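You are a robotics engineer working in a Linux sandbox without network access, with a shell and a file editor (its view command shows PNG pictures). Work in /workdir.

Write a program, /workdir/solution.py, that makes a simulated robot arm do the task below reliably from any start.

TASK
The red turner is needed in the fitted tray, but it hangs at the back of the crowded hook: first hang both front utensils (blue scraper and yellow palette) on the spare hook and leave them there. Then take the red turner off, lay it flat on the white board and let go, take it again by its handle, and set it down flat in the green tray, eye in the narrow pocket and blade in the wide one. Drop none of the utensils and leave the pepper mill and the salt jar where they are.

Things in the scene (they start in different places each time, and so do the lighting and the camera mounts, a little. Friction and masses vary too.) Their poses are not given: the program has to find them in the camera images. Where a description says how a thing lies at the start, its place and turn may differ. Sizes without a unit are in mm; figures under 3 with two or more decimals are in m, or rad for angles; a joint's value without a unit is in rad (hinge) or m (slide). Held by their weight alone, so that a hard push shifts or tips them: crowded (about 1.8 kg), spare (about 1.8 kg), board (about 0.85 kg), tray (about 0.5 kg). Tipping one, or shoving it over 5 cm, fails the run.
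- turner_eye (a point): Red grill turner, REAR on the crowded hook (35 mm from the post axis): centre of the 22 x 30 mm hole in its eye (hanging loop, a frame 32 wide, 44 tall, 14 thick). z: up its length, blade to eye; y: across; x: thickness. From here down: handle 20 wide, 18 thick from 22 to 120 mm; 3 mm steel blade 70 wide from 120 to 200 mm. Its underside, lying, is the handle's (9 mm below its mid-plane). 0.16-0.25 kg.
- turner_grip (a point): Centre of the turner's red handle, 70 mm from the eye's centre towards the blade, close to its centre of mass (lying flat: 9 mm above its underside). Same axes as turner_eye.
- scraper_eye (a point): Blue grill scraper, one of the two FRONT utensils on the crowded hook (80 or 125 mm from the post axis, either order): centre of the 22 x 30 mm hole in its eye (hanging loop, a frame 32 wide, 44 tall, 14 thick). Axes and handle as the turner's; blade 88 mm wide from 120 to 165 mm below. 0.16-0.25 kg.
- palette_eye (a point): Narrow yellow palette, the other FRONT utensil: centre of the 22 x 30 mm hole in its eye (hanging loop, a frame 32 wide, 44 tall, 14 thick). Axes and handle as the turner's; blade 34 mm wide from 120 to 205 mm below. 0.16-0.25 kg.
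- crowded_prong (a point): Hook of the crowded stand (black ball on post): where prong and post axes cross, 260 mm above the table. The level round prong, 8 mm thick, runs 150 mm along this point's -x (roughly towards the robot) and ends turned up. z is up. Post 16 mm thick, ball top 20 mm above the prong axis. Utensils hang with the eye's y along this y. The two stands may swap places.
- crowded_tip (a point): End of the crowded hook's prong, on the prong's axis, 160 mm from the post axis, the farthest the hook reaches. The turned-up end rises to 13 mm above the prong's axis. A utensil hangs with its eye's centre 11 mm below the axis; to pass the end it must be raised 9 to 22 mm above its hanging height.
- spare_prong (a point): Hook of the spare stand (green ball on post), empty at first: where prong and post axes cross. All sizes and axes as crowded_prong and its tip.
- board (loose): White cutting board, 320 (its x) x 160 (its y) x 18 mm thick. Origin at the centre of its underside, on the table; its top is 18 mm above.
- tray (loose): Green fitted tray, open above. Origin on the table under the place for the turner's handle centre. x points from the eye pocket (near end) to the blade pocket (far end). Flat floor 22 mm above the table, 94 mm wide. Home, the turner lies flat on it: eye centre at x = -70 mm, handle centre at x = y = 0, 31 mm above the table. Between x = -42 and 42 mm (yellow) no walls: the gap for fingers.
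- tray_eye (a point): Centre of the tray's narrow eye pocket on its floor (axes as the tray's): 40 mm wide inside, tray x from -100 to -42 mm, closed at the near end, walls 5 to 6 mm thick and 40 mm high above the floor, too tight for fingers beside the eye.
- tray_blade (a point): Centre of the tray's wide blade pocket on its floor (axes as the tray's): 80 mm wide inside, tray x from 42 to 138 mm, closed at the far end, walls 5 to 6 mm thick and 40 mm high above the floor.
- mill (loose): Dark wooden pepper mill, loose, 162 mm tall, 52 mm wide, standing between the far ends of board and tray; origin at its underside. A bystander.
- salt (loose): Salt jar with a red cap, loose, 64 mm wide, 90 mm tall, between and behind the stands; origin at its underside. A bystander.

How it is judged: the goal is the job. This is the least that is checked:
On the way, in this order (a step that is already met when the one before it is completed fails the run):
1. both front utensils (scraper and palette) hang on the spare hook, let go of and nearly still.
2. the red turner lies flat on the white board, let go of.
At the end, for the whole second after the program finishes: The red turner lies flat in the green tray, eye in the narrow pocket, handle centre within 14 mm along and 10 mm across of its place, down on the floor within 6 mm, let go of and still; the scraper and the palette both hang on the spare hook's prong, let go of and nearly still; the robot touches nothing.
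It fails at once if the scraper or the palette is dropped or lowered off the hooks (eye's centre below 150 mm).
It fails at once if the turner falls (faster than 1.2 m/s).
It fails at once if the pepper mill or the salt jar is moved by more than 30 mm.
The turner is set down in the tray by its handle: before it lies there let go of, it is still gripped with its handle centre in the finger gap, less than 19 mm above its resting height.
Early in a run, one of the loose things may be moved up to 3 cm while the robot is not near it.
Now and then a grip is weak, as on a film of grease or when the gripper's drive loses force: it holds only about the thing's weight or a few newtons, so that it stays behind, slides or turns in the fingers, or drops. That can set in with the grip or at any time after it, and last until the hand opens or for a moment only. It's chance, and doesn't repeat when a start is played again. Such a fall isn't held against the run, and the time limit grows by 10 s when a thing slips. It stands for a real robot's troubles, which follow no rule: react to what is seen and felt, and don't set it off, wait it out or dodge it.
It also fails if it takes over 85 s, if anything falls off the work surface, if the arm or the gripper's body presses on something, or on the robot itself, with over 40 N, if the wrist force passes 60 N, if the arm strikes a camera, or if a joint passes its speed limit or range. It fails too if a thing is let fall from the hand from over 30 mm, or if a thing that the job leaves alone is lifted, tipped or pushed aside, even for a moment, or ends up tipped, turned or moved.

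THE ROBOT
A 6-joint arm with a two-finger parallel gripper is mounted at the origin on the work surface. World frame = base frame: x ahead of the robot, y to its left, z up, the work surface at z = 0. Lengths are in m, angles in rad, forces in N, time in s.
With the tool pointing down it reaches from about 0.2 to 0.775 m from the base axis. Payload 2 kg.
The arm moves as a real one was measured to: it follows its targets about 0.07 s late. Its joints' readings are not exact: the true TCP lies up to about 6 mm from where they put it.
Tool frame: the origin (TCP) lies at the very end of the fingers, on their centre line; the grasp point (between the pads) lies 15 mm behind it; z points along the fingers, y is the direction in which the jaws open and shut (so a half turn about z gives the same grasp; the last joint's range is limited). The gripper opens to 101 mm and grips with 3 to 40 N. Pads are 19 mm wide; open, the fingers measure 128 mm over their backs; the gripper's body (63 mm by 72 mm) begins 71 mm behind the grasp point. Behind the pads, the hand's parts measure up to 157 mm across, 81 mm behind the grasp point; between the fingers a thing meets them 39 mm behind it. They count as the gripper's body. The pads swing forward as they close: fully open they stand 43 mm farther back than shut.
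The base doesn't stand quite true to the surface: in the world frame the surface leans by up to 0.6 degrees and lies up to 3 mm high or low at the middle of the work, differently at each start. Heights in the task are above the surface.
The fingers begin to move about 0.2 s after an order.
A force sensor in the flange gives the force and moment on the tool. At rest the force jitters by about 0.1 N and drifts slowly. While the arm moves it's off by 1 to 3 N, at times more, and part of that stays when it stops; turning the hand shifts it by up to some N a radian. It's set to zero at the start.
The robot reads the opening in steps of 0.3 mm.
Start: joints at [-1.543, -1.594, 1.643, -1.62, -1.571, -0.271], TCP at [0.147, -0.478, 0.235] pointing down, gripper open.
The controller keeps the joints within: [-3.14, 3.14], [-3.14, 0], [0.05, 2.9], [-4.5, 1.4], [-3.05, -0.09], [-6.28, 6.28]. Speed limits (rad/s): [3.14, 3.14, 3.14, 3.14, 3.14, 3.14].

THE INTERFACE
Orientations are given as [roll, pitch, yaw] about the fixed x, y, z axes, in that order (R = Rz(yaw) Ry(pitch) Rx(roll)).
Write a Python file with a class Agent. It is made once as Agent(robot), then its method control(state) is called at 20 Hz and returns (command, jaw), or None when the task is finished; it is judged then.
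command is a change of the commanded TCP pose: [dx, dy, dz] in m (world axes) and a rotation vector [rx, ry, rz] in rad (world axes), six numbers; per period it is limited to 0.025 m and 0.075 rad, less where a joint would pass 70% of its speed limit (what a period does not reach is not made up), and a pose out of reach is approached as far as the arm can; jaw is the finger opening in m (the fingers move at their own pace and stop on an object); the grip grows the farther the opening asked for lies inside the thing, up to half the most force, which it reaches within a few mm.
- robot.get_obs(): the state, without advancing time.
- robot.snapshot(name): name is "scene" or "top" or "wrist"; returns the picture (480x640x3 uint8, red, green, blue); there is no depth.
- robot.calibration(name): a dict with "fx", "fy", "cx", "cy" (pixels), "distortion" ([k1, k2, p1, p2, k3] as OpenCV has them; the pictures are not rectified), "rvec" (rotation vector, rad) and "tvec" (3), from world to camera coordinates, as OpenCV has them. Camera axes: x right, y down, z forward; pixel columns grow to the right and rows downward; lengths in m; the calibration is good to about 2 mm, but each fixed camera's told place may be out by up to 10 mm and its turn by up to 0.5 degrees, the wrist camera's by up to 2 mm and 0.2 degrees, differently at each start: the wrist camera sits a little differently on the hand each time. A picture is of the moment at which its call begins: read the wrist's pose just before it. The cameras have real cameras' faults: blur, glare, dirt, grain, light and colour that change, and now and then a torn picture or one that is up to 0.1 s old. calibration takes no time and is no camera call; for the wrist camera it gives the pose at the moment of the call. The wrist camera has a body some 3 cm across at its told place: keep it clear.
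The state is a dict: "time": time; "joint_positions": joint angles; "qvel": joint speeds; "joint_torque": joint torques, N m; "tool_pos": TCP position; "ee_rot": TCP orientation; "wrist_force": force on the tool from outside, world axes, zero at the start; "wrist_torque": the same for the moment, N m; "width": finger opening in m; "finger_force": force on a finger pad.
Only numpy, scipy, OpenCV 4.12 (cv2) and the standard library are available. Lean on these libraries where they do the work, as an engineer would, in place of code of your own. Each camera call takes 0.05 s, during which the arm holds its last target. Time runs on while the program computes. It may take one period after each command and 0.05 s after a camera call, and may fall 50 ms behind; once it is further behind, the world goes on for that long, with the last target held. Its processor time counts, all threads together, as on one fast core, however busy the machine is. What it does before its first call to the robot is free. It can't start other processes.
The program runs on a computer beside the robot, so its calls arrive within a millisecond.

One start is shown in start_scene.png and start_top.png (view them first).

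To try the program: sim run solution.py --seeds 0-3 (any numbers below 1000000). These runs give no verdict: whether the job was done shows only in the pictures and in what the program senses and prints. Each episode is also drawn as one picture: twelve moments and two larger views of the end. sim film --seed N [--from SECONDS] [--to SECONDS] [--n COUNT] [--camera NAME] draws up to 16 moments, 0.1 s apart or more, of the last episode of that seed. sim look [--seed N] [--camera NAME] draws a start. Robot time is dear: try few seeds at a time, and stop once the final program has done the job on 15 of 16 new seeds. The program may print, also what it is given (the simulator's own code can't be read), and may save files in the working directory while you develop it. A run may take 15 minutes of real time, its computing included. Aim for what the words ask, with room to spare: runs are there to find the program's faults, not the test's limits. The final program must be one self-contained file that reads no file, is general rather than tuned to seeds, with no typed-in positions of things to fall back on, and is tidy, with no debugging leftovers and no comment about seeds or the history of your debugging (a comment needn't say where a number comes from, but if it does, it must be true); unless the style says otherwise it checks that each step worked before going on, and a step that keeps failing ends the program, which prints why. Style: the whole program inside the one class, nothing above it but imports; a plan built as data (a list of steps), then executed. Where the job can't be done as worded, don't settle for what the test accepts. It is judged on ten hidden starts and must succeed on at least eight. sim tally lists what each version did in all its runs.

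View /workdir/start_scene.png

View /workdir/start_top.png

```bash
cd /workdir; ls -la; sim --help; sim run --help; sim film --help; sim look --help; nproc; python3 -V
```

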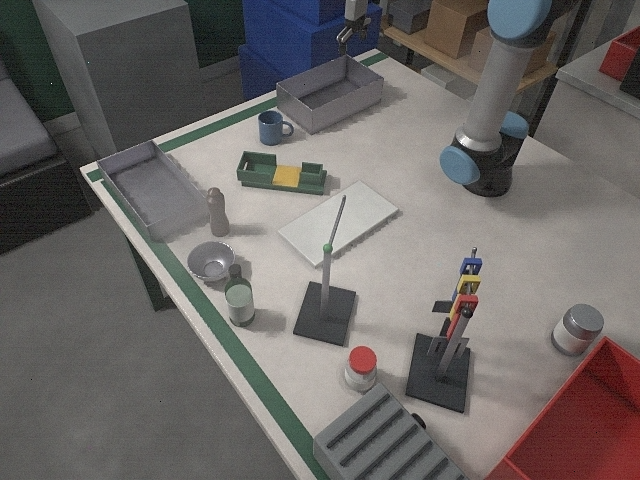

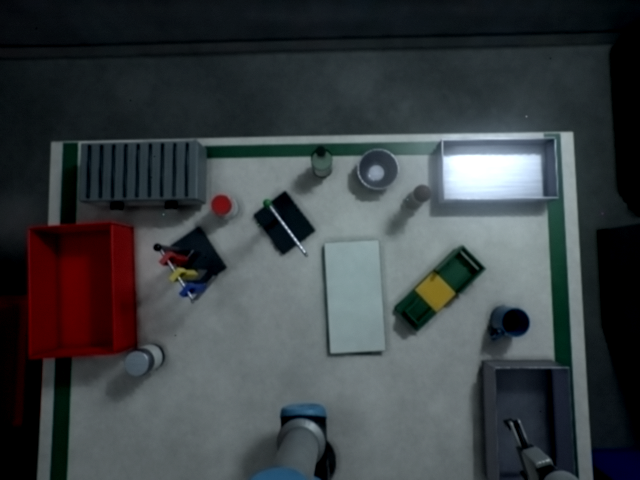

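```text
total 824
drwxr-xr-x  3 agent agent   4096 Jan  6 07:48 .
drwxr-xr-x 23 root  root    4096 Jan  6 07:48 ..
drwxr-xr-x  2 agent agent   4096 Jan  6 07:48 pics
-rw-r--r--  1 agent agent 521002 Jan  1  1970 start_scene.png
-rw-r--r--  1 agent agent 306992 Jan  1  1970 start_top.png
usage: sim [-h] {run,look,film,tally} ...

positional arguments:
  {run,look,film,tally}

options:
  -h, --help            show this help message and exit
usage: sim run [-h] [--seeds SEEDS] [--film] program

positional arguments:
  program

options:
  -h, --help     show this help message and exit
  --seeds SEEDS
  --film
usage: sim film [-h] [--seed SEED] [--from START] [--to STOP] [--n N]
                [--camera CAMERA]

options:
  -h, --help       show this help message and exit
  --seed SEED
  --from START
  --to STOP
  --n N
  --camera CAMERA
usage: sim look [-h] [--seed SEED] [--camera CAMERA]

options:
  -h, --help       show this help message and exit
  --seed SEED
  --camera CAMERA
4
Python 3.13.15
```

```bash
cd /workdir; mkdir -p dev d; cat > dev/dump.py <<'E'
import numpy as np, cv2, pickle, time, os, glob
class Agent:
    def __init__(s, robot):
        s.r=robot
    def control(s, st):
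        r=s.r
        print(st)
        d={}
        for n in ['scene','top','wrist']:
            d[n]=[r.snapshot(n) for _ in range(3)]; d[n+'_c']=r.calibration(n); print(n,d[n+'_c'])
        d['st']=st
        k=len(glob.glob('/workdir/d/start_*.pkl'))
        pickle.dump(d,open('/workdir/d/start_%d_%d.pkl'%(k,os.getpid()),'wb'))
        return None
E
time sim run dev/dump.py --seeds 0-1; ls d pics; sim tally
```

```text
seed 0: ran (1.75 s)
  peaks (forces smoothed over 0.04 s; joint_speed as a share of its limit): {'wrist_N': 0.02, 'joint_speed': 0.0}
  printed:
    {'time': 0.0, 'joint_positions': array([-1.543308, -1.5939  ,  1.643424, -1.6203  , -1.5708  , -0.27132 ]), 'qvel': array([ 0.00088158, -0.00012462, -0.00265724, -0.00091418, -0.00198945,
           -0.0002689 ]), 'joint_torque': array([-8.10380947e-02, -2.10890047e+01, -2.25496193e+01, -2.42577303e+00,
            7.33564144e-04,  1.71358990e-03]), 'tool_pos': array([ 0.14718746, -0.4778295 ,  0.23498207]), 'ee_rot': array([-3.14159074e+00,  2.05676309e-05, -1.27198800e+00]), 'wrist_force': array([0., 0., 0.]), 'wrist_torque': array([-6.89360063e-05, -9.69951632e-04,  5.86733829e-04]), 'finger_force': 0.0, 'width': 0.100804}
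    scene {'fx': 485.0, 'fy': 485.0, 'cx': 310.5, 'cy': 219.0, 'distortion': array([ 0.16, -0.22,  0.  ,  0.  ,  0.  ]), 'rvec': array([ 0.88894256,  2.57937449, -0.96965658]), 'tvec': array([ 0.50661832, -0.13905423,  1.52674262])}
    top {'fx': 439.7733333333333, 'fy': 439.7733333333333, 'cx': 319.5, 'cy': 239.5, 'distortion': array([-0.05,  0.06,  0.  ,  0.  ,  0.  ]), 'rvec': array([ 2.16891797, -2.19146241,  0.08096795]), 'tvec': array([-0.06267833,  0.63967049,  1.26149957])}
    wrist {'fx': 431.3066666666667, 'fy': 433.8666666666666, 'cx': 319.5, 'cy': 239.5, 'distortion': array([-0.06587,  0.06   ,  0.     ,  0.     ,  0.     ]), 'rvec': array([-0.44720984,  2.9761461 ,  0.64745471]), 'tvec': array([0.00355166, 0.37195983, 0.61941211])}
seed 1: ran (1.75 s)
  peaks (forces smoothed over 0.04 s; joint_speed as a share of its limit): {'wrist_N': 0.03, 'joint_speed': 0.0}
  printed:
    {'time': 0.0, 'joint_positions': array([-1.543296, -1.5939  ,  1.6434  , -1.620312, -1.5708  , -0.271296]), 'qvel': array([-0.00048011,  0.00035981, -0.00146914, -0.00025637,  0.00283391,
            0.00168806]), 'joint_torque': array([ 1.91240060e-01, -2.13412313e+01, -2.25327926e+01, -2.41520732e+00,
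            1.96850530e-02,  4.01540112e-03]), 'tool_pos': array([ 0.14719354, -0.4778402 ,  0.23499507]), 'ee_rot': array([ 3.14158491e+00, -1.41156018e-05, -1.27200000e+00]), 'wrist_force': array([0., 0., 0.]), 'wrist_torque': array([0.01124229, 0.00749443, 0.00423622]), 'finger_force': 0.0, 'width': 0.100804}
    scene {'fx': 485.0, 'fy': 485.0, 'cx': 310.5, 'cy': 219.0, 'distortion': array([ 0.16, -0.22,  0.  ,  0.  ,  0.  ]), 'rvec': array([ 0.91719562,  2.55447172, -0.97914509]), 'tvec': array([ 0.50043082, -0.16404672,  1.49498349])}
    top {'fx': 439.7733333333333, 'fy': 439.7733333333333, 'cx': 319.5, 'cy': 239.5, 'distortion': array([-0.05,  0.06,  0.  ,  0.  ,  0.  ]), 'rvec': array([ 2.15693107, -2.20095458,  0.08287358]), 'tvec': array([-0.03661675,  0.6320049 ,  1.2769355 ])}
    wrist {'fx': 431.3066666666667, 'fy': 433.8666666666666, 'cx': 319.5, 'cy': 239.5, 'distortion': array([-0.06587,  0.06   ,  0.     ,  0.     ,  0.     ]), 'rvec': array([-0.44721011,  2.97614602,  0.64745473]), 'tvec': array([0.00355067, 0.37195999, 0.61941115])}
2 run
d:
start_0_865.pkl
start_1_864.pkl

pics:
version 1, dev/dump.py: 2 runs, on seeds 0-1; peak wrist force 0 N, highest fall 0 mm, largest shift of a thing to be left alone 0 mm
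The program as it stands hasn't run.

real	0m5.558s
user	0m0.019s
sys	0m0.009s
```

```bash
cd /workdir; for s in 2 3 4 5 6 7; do sim look --seed $s --camera top; done; sim look --seed 0 --camera wrist;  sim look --seed 2; ls pics
python3 - <<'E'
import pickle,glob,numpy as np,cv2
from scipy.spatial.transform import Rotation as R
for f in sorted(glob.glob('d/start*')):
    d=pickle.load(open(f,'rb'))
    for n in ['scene','top','wrist']:
        c=d[n+'_c'];Rc=R.from_rotvec(c['rvec']).as_matrix();print(n,-Rc.T@c['tvec'],Rc[2])
    T=R.from_euler('xyz',d['st']['ee_rot']).as_matrix()
    print(T.T@(-Rc.T@c['tvec']-d['st']['tool_pos']));print(T.T@Rc.T)
    cv2.imwrite('d/a.png',np.hstack([d[n][0] for n in ['scene','top','wrist']])[...,::-1])
E
```

View /workdir/d/a.png

```text
picture: /workdir/pics/look_1.png
picture: /workdir/pics/look_2.png
picture: /workdir/pics/look_3.png
picture: /workdir/pics/look_4.png
picture: /workdir/pics/look_5.png
picture: /workdir/pics/look_6.png
picture: /workdir/pics/look_7.png
picture: /workdir/pics/look_8.png
look_1.png
look_2.png
look_3.png
look_4.png
look_5.png
look_6.png
look_7.png
look_8.png
scene [1.1140325  0.53734235 0.99121781] [-0.43659712 -0.51049539 -0.74079512]
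top [ 0.52754222 -0.0530038   1.32296071] [ 0.07956437  0.0027855  -0.99682584]
wrist [ 0.17845234 -0.56831979  0.40890634] [-0.12208491  0.39708978 -0.90962354]
[ 0.09567468 -0.00323795 -0.17390994]
[[-5.00333579e-04 -9.09617560e-01 -4.15446319e-01]
 [ 9.99999875e-01 -4.48253269e-04 -2.22879510e-04]
 [ 1.65099460e-05 -4.15446378e-01  9.09617670e-01]]
scene [1.10147165 0.55124321 1.04395035] [-0.41959903 -0.51286427 -0.74893718]
top [ 0.53926563 -0.07308642  1.30703444] [ 0.07753235  0.00295213 -0.99698547]
wrist [ 0.17845326 -0.56831977  0.40890729] [-0.12208484  0.39708979 -0.90962354]
[ 0.09568095 -0.00324202 -0.17392718]
[[-5.12519384e-04 -9.09631971e-01 -4.15414750e-01]
 [ 9.99999869e-01 -4.63350165e-04 -2.19157343e-04]
 [ 6.87003321e-06 -4.15414808e-01  9.09632089e-01]]
```

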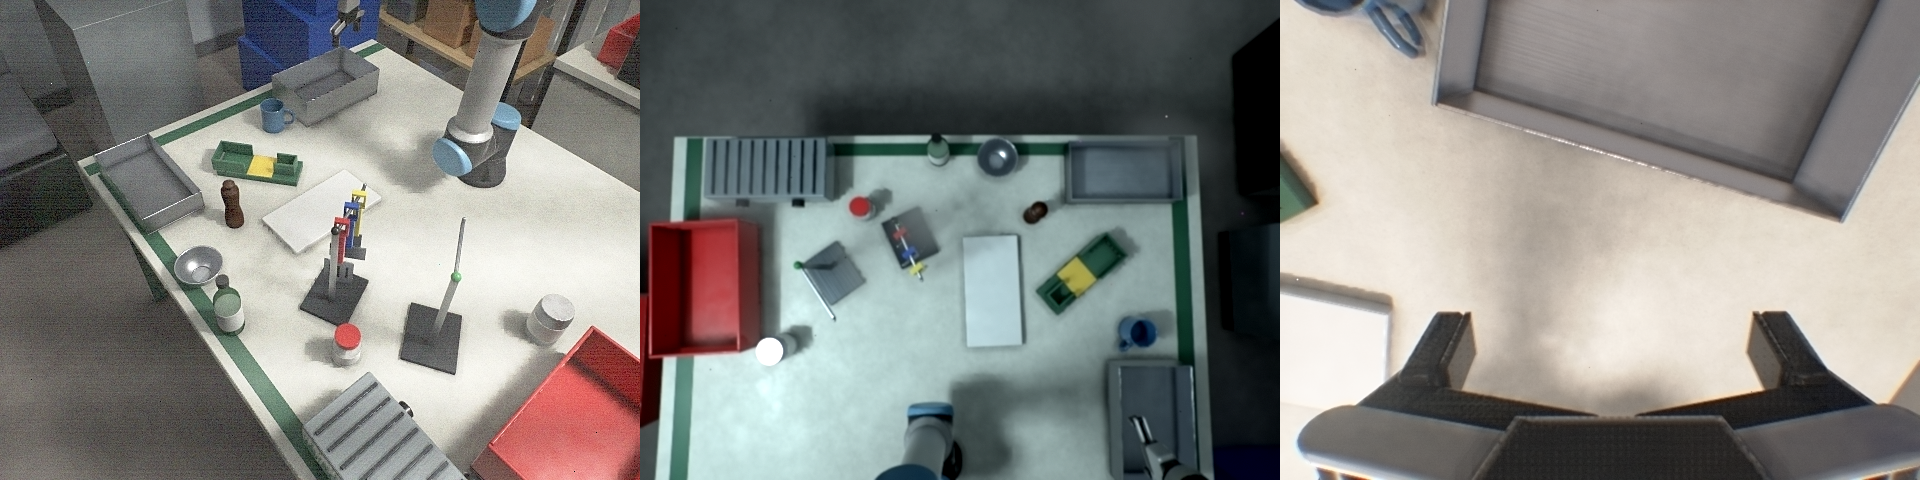

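```bash
cd /workdir; python3 - <<'E'
import cv2,numpy as np
ims=[cv2.imread(f'pics/look_{i}.png') for i in range(1,7)]
print(ims[0].shape)
cv2.imwrite('d/a.png',np.vstack([np.hstack(ims[:3]),np.hstack(ims[3:])]))
E
```

View /workdir/d/a.png

```text
(480, 640, 3)
```

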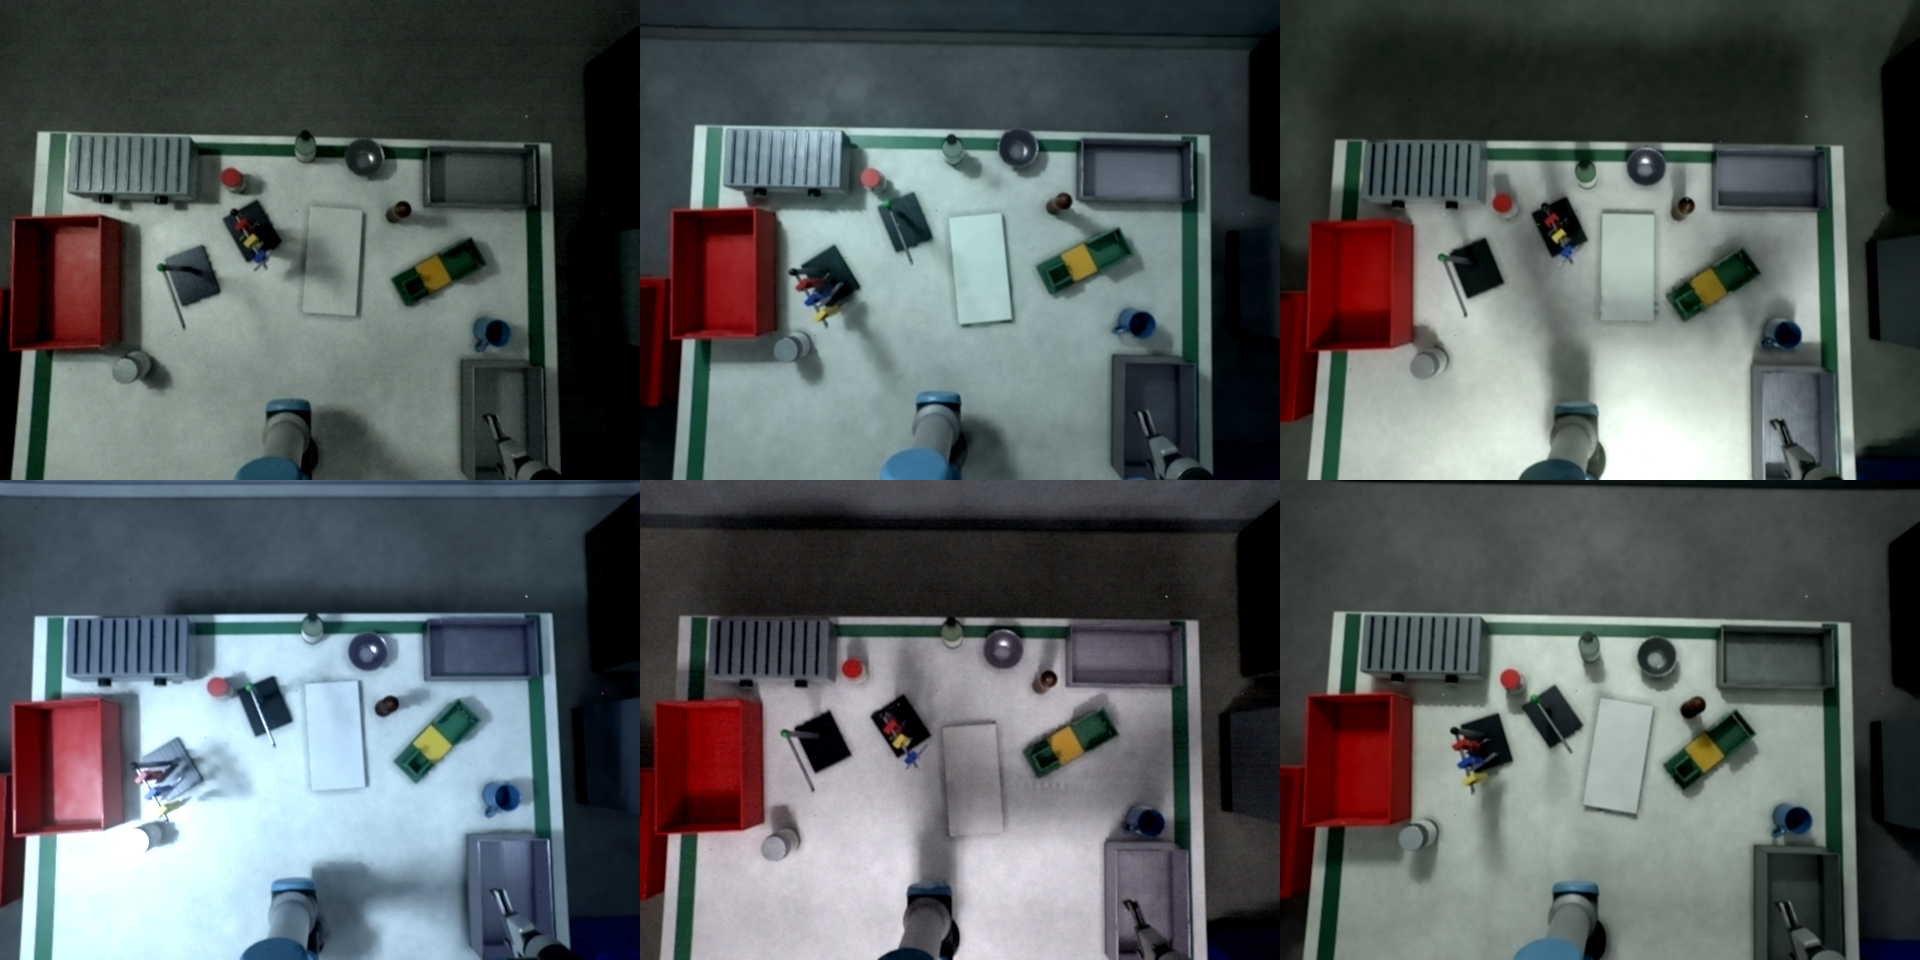

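```bash
cd /workdir; rm d/start*; cat > dev/dump.py <<'E'
import numpy as np, cv2, pickle, time, os, glob
class Agent:
    def __init__(s, robot):
        s.r=robot
    def control(s, st):
        r=s.r
        d={}
        for n in ['scene','top','wrist']:
            d[n]=[r.snapshot(n) for _ in range(3)]; d[n+'_c']=r.calibration(n)
        d['st']=st
        k='%05d'%int(abs(d['top_c']['tvec'][1])*1e5)
        print(k)
        pickle.dump(d,open('/workdir/d/start_%s.pkl'%k,'wb'))
        return None
E
sim run dev/dump.py --seeds 0-11 | grep -v peaks | tr '\n' ' '
python3 - <<'E'
import pickle,glob,numpy as np,cv2
ims=[pickle.load(open(f,'rb'))['scene'][0][100:440,160:560] for f in sorted(glob.glob('d/start*'))]
cv2.imwrite('d/a.png',np.vstack([np.hstack(ims[i:i+4]) for i in (0,4,8)])[...,::-1])
ims=[pickle.load(open(f,'rb'))['top'][0][120:400,100:520] for f in sorted(glob.glob('d/start*'))]
cv2.imwrite('d/b.png',np.vstack([np.hstack(ims[i:i+4]) for i in (0,4,8)])[...,::-1])
E
```

View /workdir/d/a.png

View /workdir/d/b.png

```text
seed 0: ran (1.75 s)   printed:     63967 seed 1: ran (1.75 s)   printed:     63200 seed 2: ran (1.75 s)   printed:     64150 seed 3: ran (1.75 s)   printed:     61214 seed 4: ran (1.75 s)   printed:     63698 seed 5: ran (1.75 s)   printed:     62494 seed 6: ran (1.75 s)   printed:     63549 seed 7: ran (1.75 s)   printed:     63101 seed 8: ran (1.75 s)   printed:     62922 seed 9: ran (1.75 s)   printed:     64916 seed 10: ran (1.75 s)   printed:     60519 seed 11: ran (1.75 s)   printed:     62773 12 run
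```

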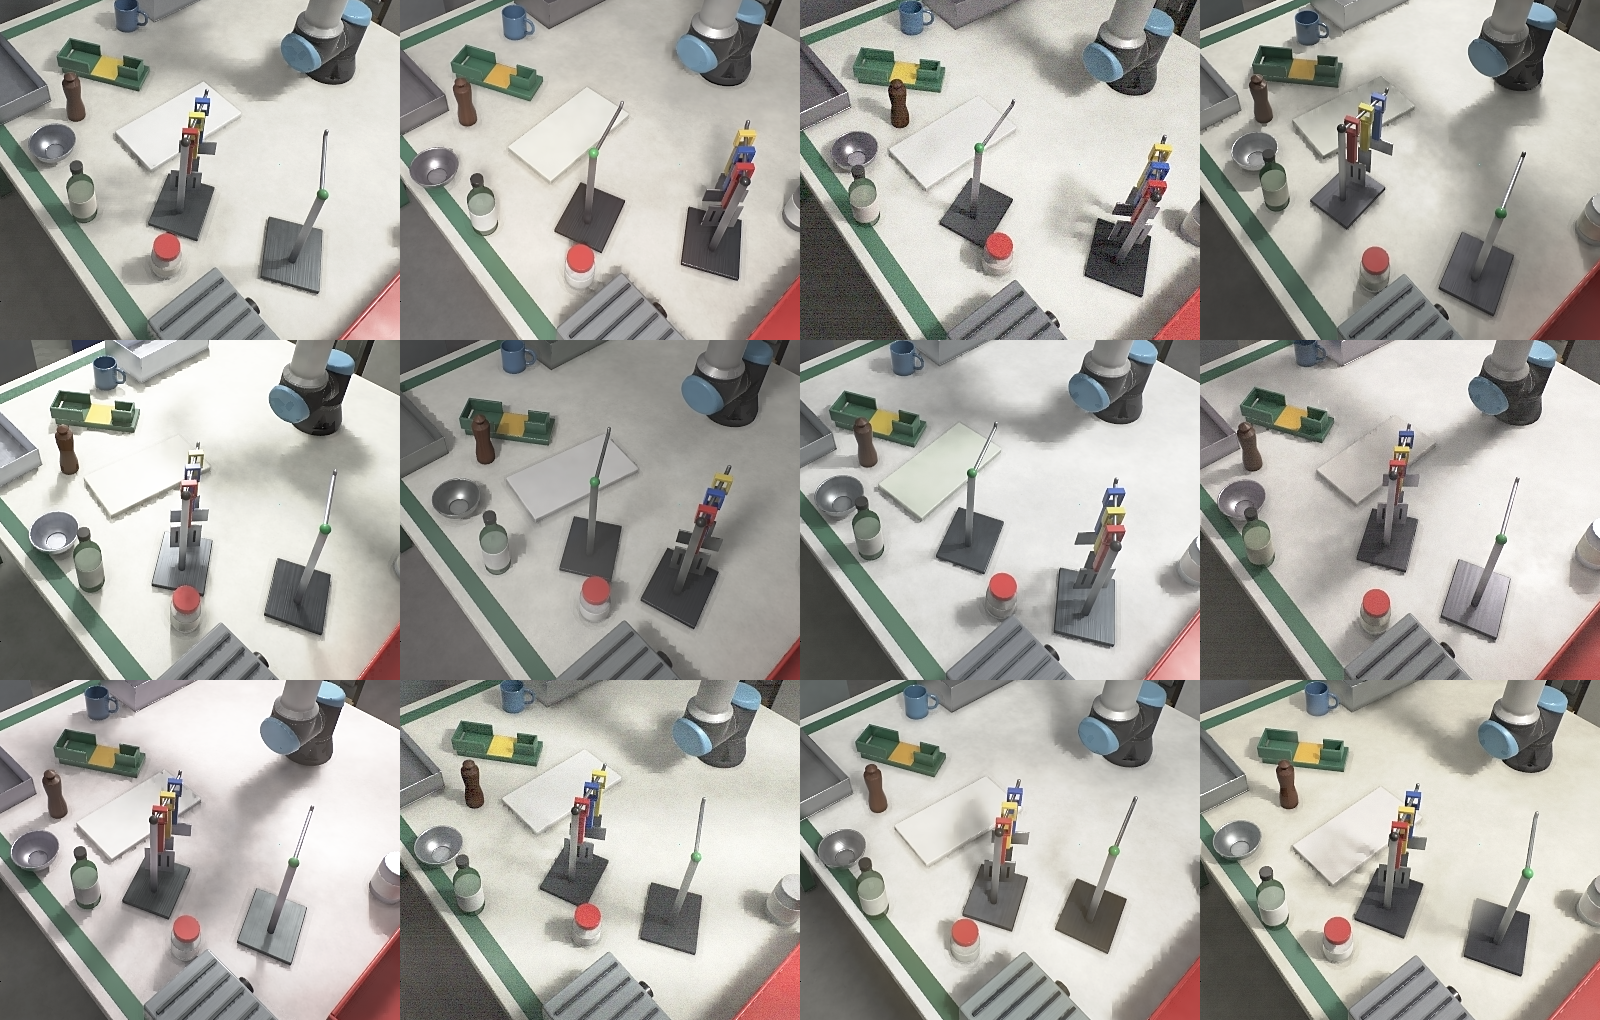

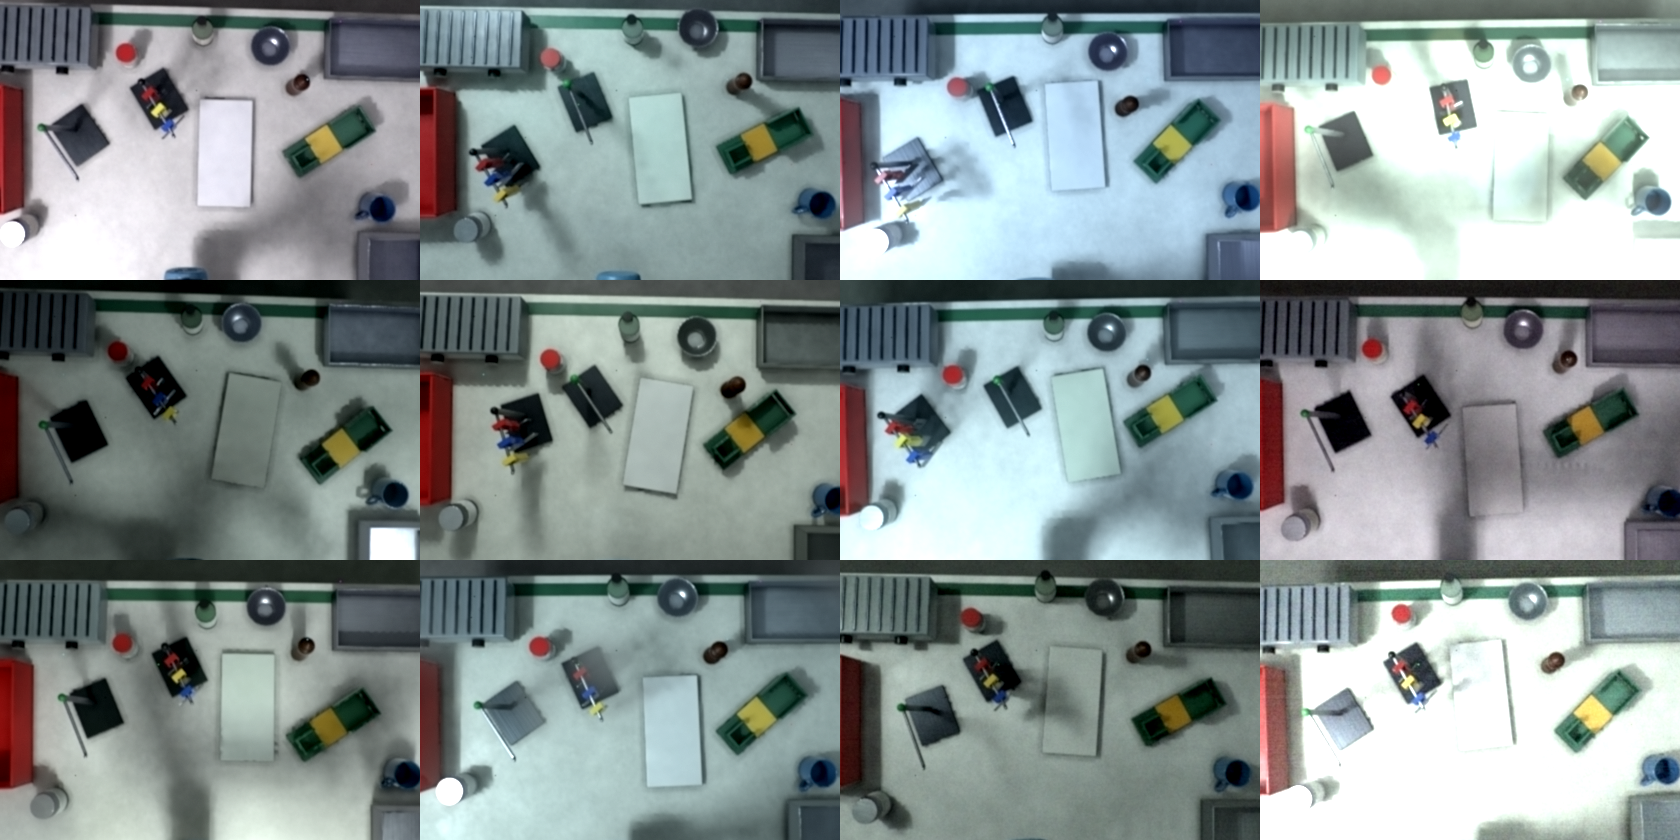

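```bash
cd /workdir; cat > dev/coarse.py <<'E'
import numpy as np, cv2, pickle, glob, time
from scipy.spatial.transform import Rotation as Rot
from scipy import ndimage as ndi
cv2.setNumThreads(1)
def view(imgs,c):
    im=np.median(np.stack(imgs),0).astype(np.float32)
    return dict(img=im,R=Rot.from_rotvec(c['rvec']).as_matrix(),t=np.array(c['tvec']),c=c)
def project(v,P):
    q=P@v['R'].T+v['t']; z=np.maximum(q[...,2],1e-3); x=q[...,0]/z;y=q[...,1]/z
    r=np.minimum(x*x+y*y,1.0); k=v['c']['distortion']; f=1+r*(k[0]+r*(k[1]+r*k[4]))
    return np.stack([x*f*v['c']['fx']+v['c']['cx'],y*f*v['c']['fy']+v['c']['cy']],-1)
CELL=.004
G=np.stack(np.meshgrid(np.arange(0.1,.85,CELL),np.arange(-.7,.7,CELL),indexing='ij'),-1)
def plan(v,z):
    uv=project(v,np.dstack([G,np.full(G.shape[:2],z)])).astype(np.float32)
    return cv2.remap(cv2.GaussianBlur(v['img'],(0,0),.6),uv,None,cv2.INTER_LINEAR,borderMode=cv2.BORDER_REPLICATE)
def hues(im):
    im=im/np.median(im[::4,::4].reshape(-1,3),0)
    r,g,b=cv2.split(im); n=np.maximum(np.maximum(r,g),b)+.15
    return dict(red=(r-np.maximum(g,b)-1.0*np.maximum(g-b,0))/n,green=(g-np.maximum(r,b))/n,blue=(b-np.maximum(r,g))/n,yellow=(np.minimum(r,g)-b)/n)
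def spot(m,s):
    m=np.clip(m,0,None); return np.clip(cv2.GaussianBlur(m,(0,0),s/CELL)-1.5*cv2.GaussianBlur(m,(0,0),3*s/CELL),0,None)
def shift(m,d):
    return cv2.warpAffine(m,np.float32([[1,0,-d[1]/CELL],[0,1,-d[0]/CELL]]),m.shape[::-1])
for f in sorted(glob.glob('d/start*')):
    d=pickle.load(open(f,'rb')); t0=time.time()
    V=[view(d[n],d[n+'_c']) for n in ('top','scene')]
    P=[plan(v,.268) for v in V]; H=[hues(p) for p in P]
    out=[]
    for col in ('green','red','blue','yellow'):
        S=[spot(h[col],.007) for h in H]
        D=[cv2.dilate(s,np.ones((7,7))) for s in S]
        m=cv2.GaussianBlur(np.sqrt(D[0]*D[1]),(0,0),2)
        i=np.unravel_index(m.argmax(),m.shape)
        m2=m.copy(); m2[max(i[0]-12,0):i[0]+12,max(i[1]-12,0):i[1]+12]=0
        out.append('%s %s %.3f/%.3f'%(col,G[i].round(3),m[i],m2.max()))
    print(f[-9:-4],' | '.join(out),round(time.time()-t0,2))
    cv2.imwrite('d/p_%s.png'%f[-9:-4],np.vstack(P)[...,::-1])
E
python3 dev/coarse.py
```

```text
60519 green [0.568 0.364] 0.085/0.023 | red [0.66  0.108] 0.206/0.054 | blue [0.584 0.06 ] 0.143/0.027 | yellow [0.62  0.084] 0.141/0.001 0.07
61214 green [0.684 0.136] 0.114/0.025 | red [0.484 0.336] 0.196/0.027 | blue [0.448 0.316] 0.153/0.014 | yellow [0.412 0.288] 0.134/0.004 0.05
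62494 green [0.688 0.1  ] 0.100/0.019 | red [0.476 0.356] 0.109/0.000 | blue [0.44  0.328] 0.105/0.029 | yellow [0.4   0.308] 0.078/0.013 0.06
62773 green [0.592 0.368] 0.085/0.015 | red [0.66  0.032] 0.132/0.012 | blue [0.572 0.012] 0.105/0.017 | yellow [0.616 0.024] 0.078/0.002 0.05
62922 green [0.552 0.344] 0.127/0.030 | red [0.66  0.108] 0.152/0.094 | blue [0.624 0.076] 0.090/0.011 | yellow [0.588 0.056] 0.091/0.021 0.05
63101 green [0.652 0.108] 0.119/0.011 | red [0.536 0.288] 0.203/0.001 | blue [0.496 0.272] 0.153/0.038 | yellow [0.456 0.256] 0.160/0.005 0.05
63200 green [0.672 0.096] 0.093/0.018 | red [0.56  0.352] 0.170/0.000 | blue [0.492 0.3  ] 0.126/0.013 | yellow [0.528 0.328] 0.132/0.000 0.04
63549 green [0.588 0.348] 0.093/0.029 | red [0.608 0.096] 0.190/0.002 | blue [0.536 0.044] 0.153/0.030 | yellow [0.576 0.072] 0.160/0.008 0.05
63698 green [0.564 0.332] 0.092/0.015 | red [0.664 0.068] 0.203/0.024 | blue [0.588 0.028] 0.148/0.008 | yellow [0.628 0.044] 0.146/0.008 0.04
63967 green [0.552 0.312] 0.058/0.025 | red [0.628 0.068] 0.134/0.085 | blue [0.58  0.048] 0.110/0.037 | yellow [0.544 0.028] 0.122/0.021 0.05
64150 green [0.544 0.316] 0.119/0.042 | red [0.652 0.128] 0.180/0.006 | blue [0.576 0.088] 0.155/0.032 | yellow [0.612 0.108] 0.150/0.012 0.05
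64916 green [0.556 0.364] 0.080/0.026 | red [0.66 0.14] 0.170/0.000 | blue [0.58  0.096] 0.112/0.021 | yellow [0.624 0.116] 0.117/0.005 0.06
[ WARN:0@0.294] global loadsave.cpp:1063 imwrite_ Unsupported depth image for selected encoder is fallbacked to CV_8U.
```

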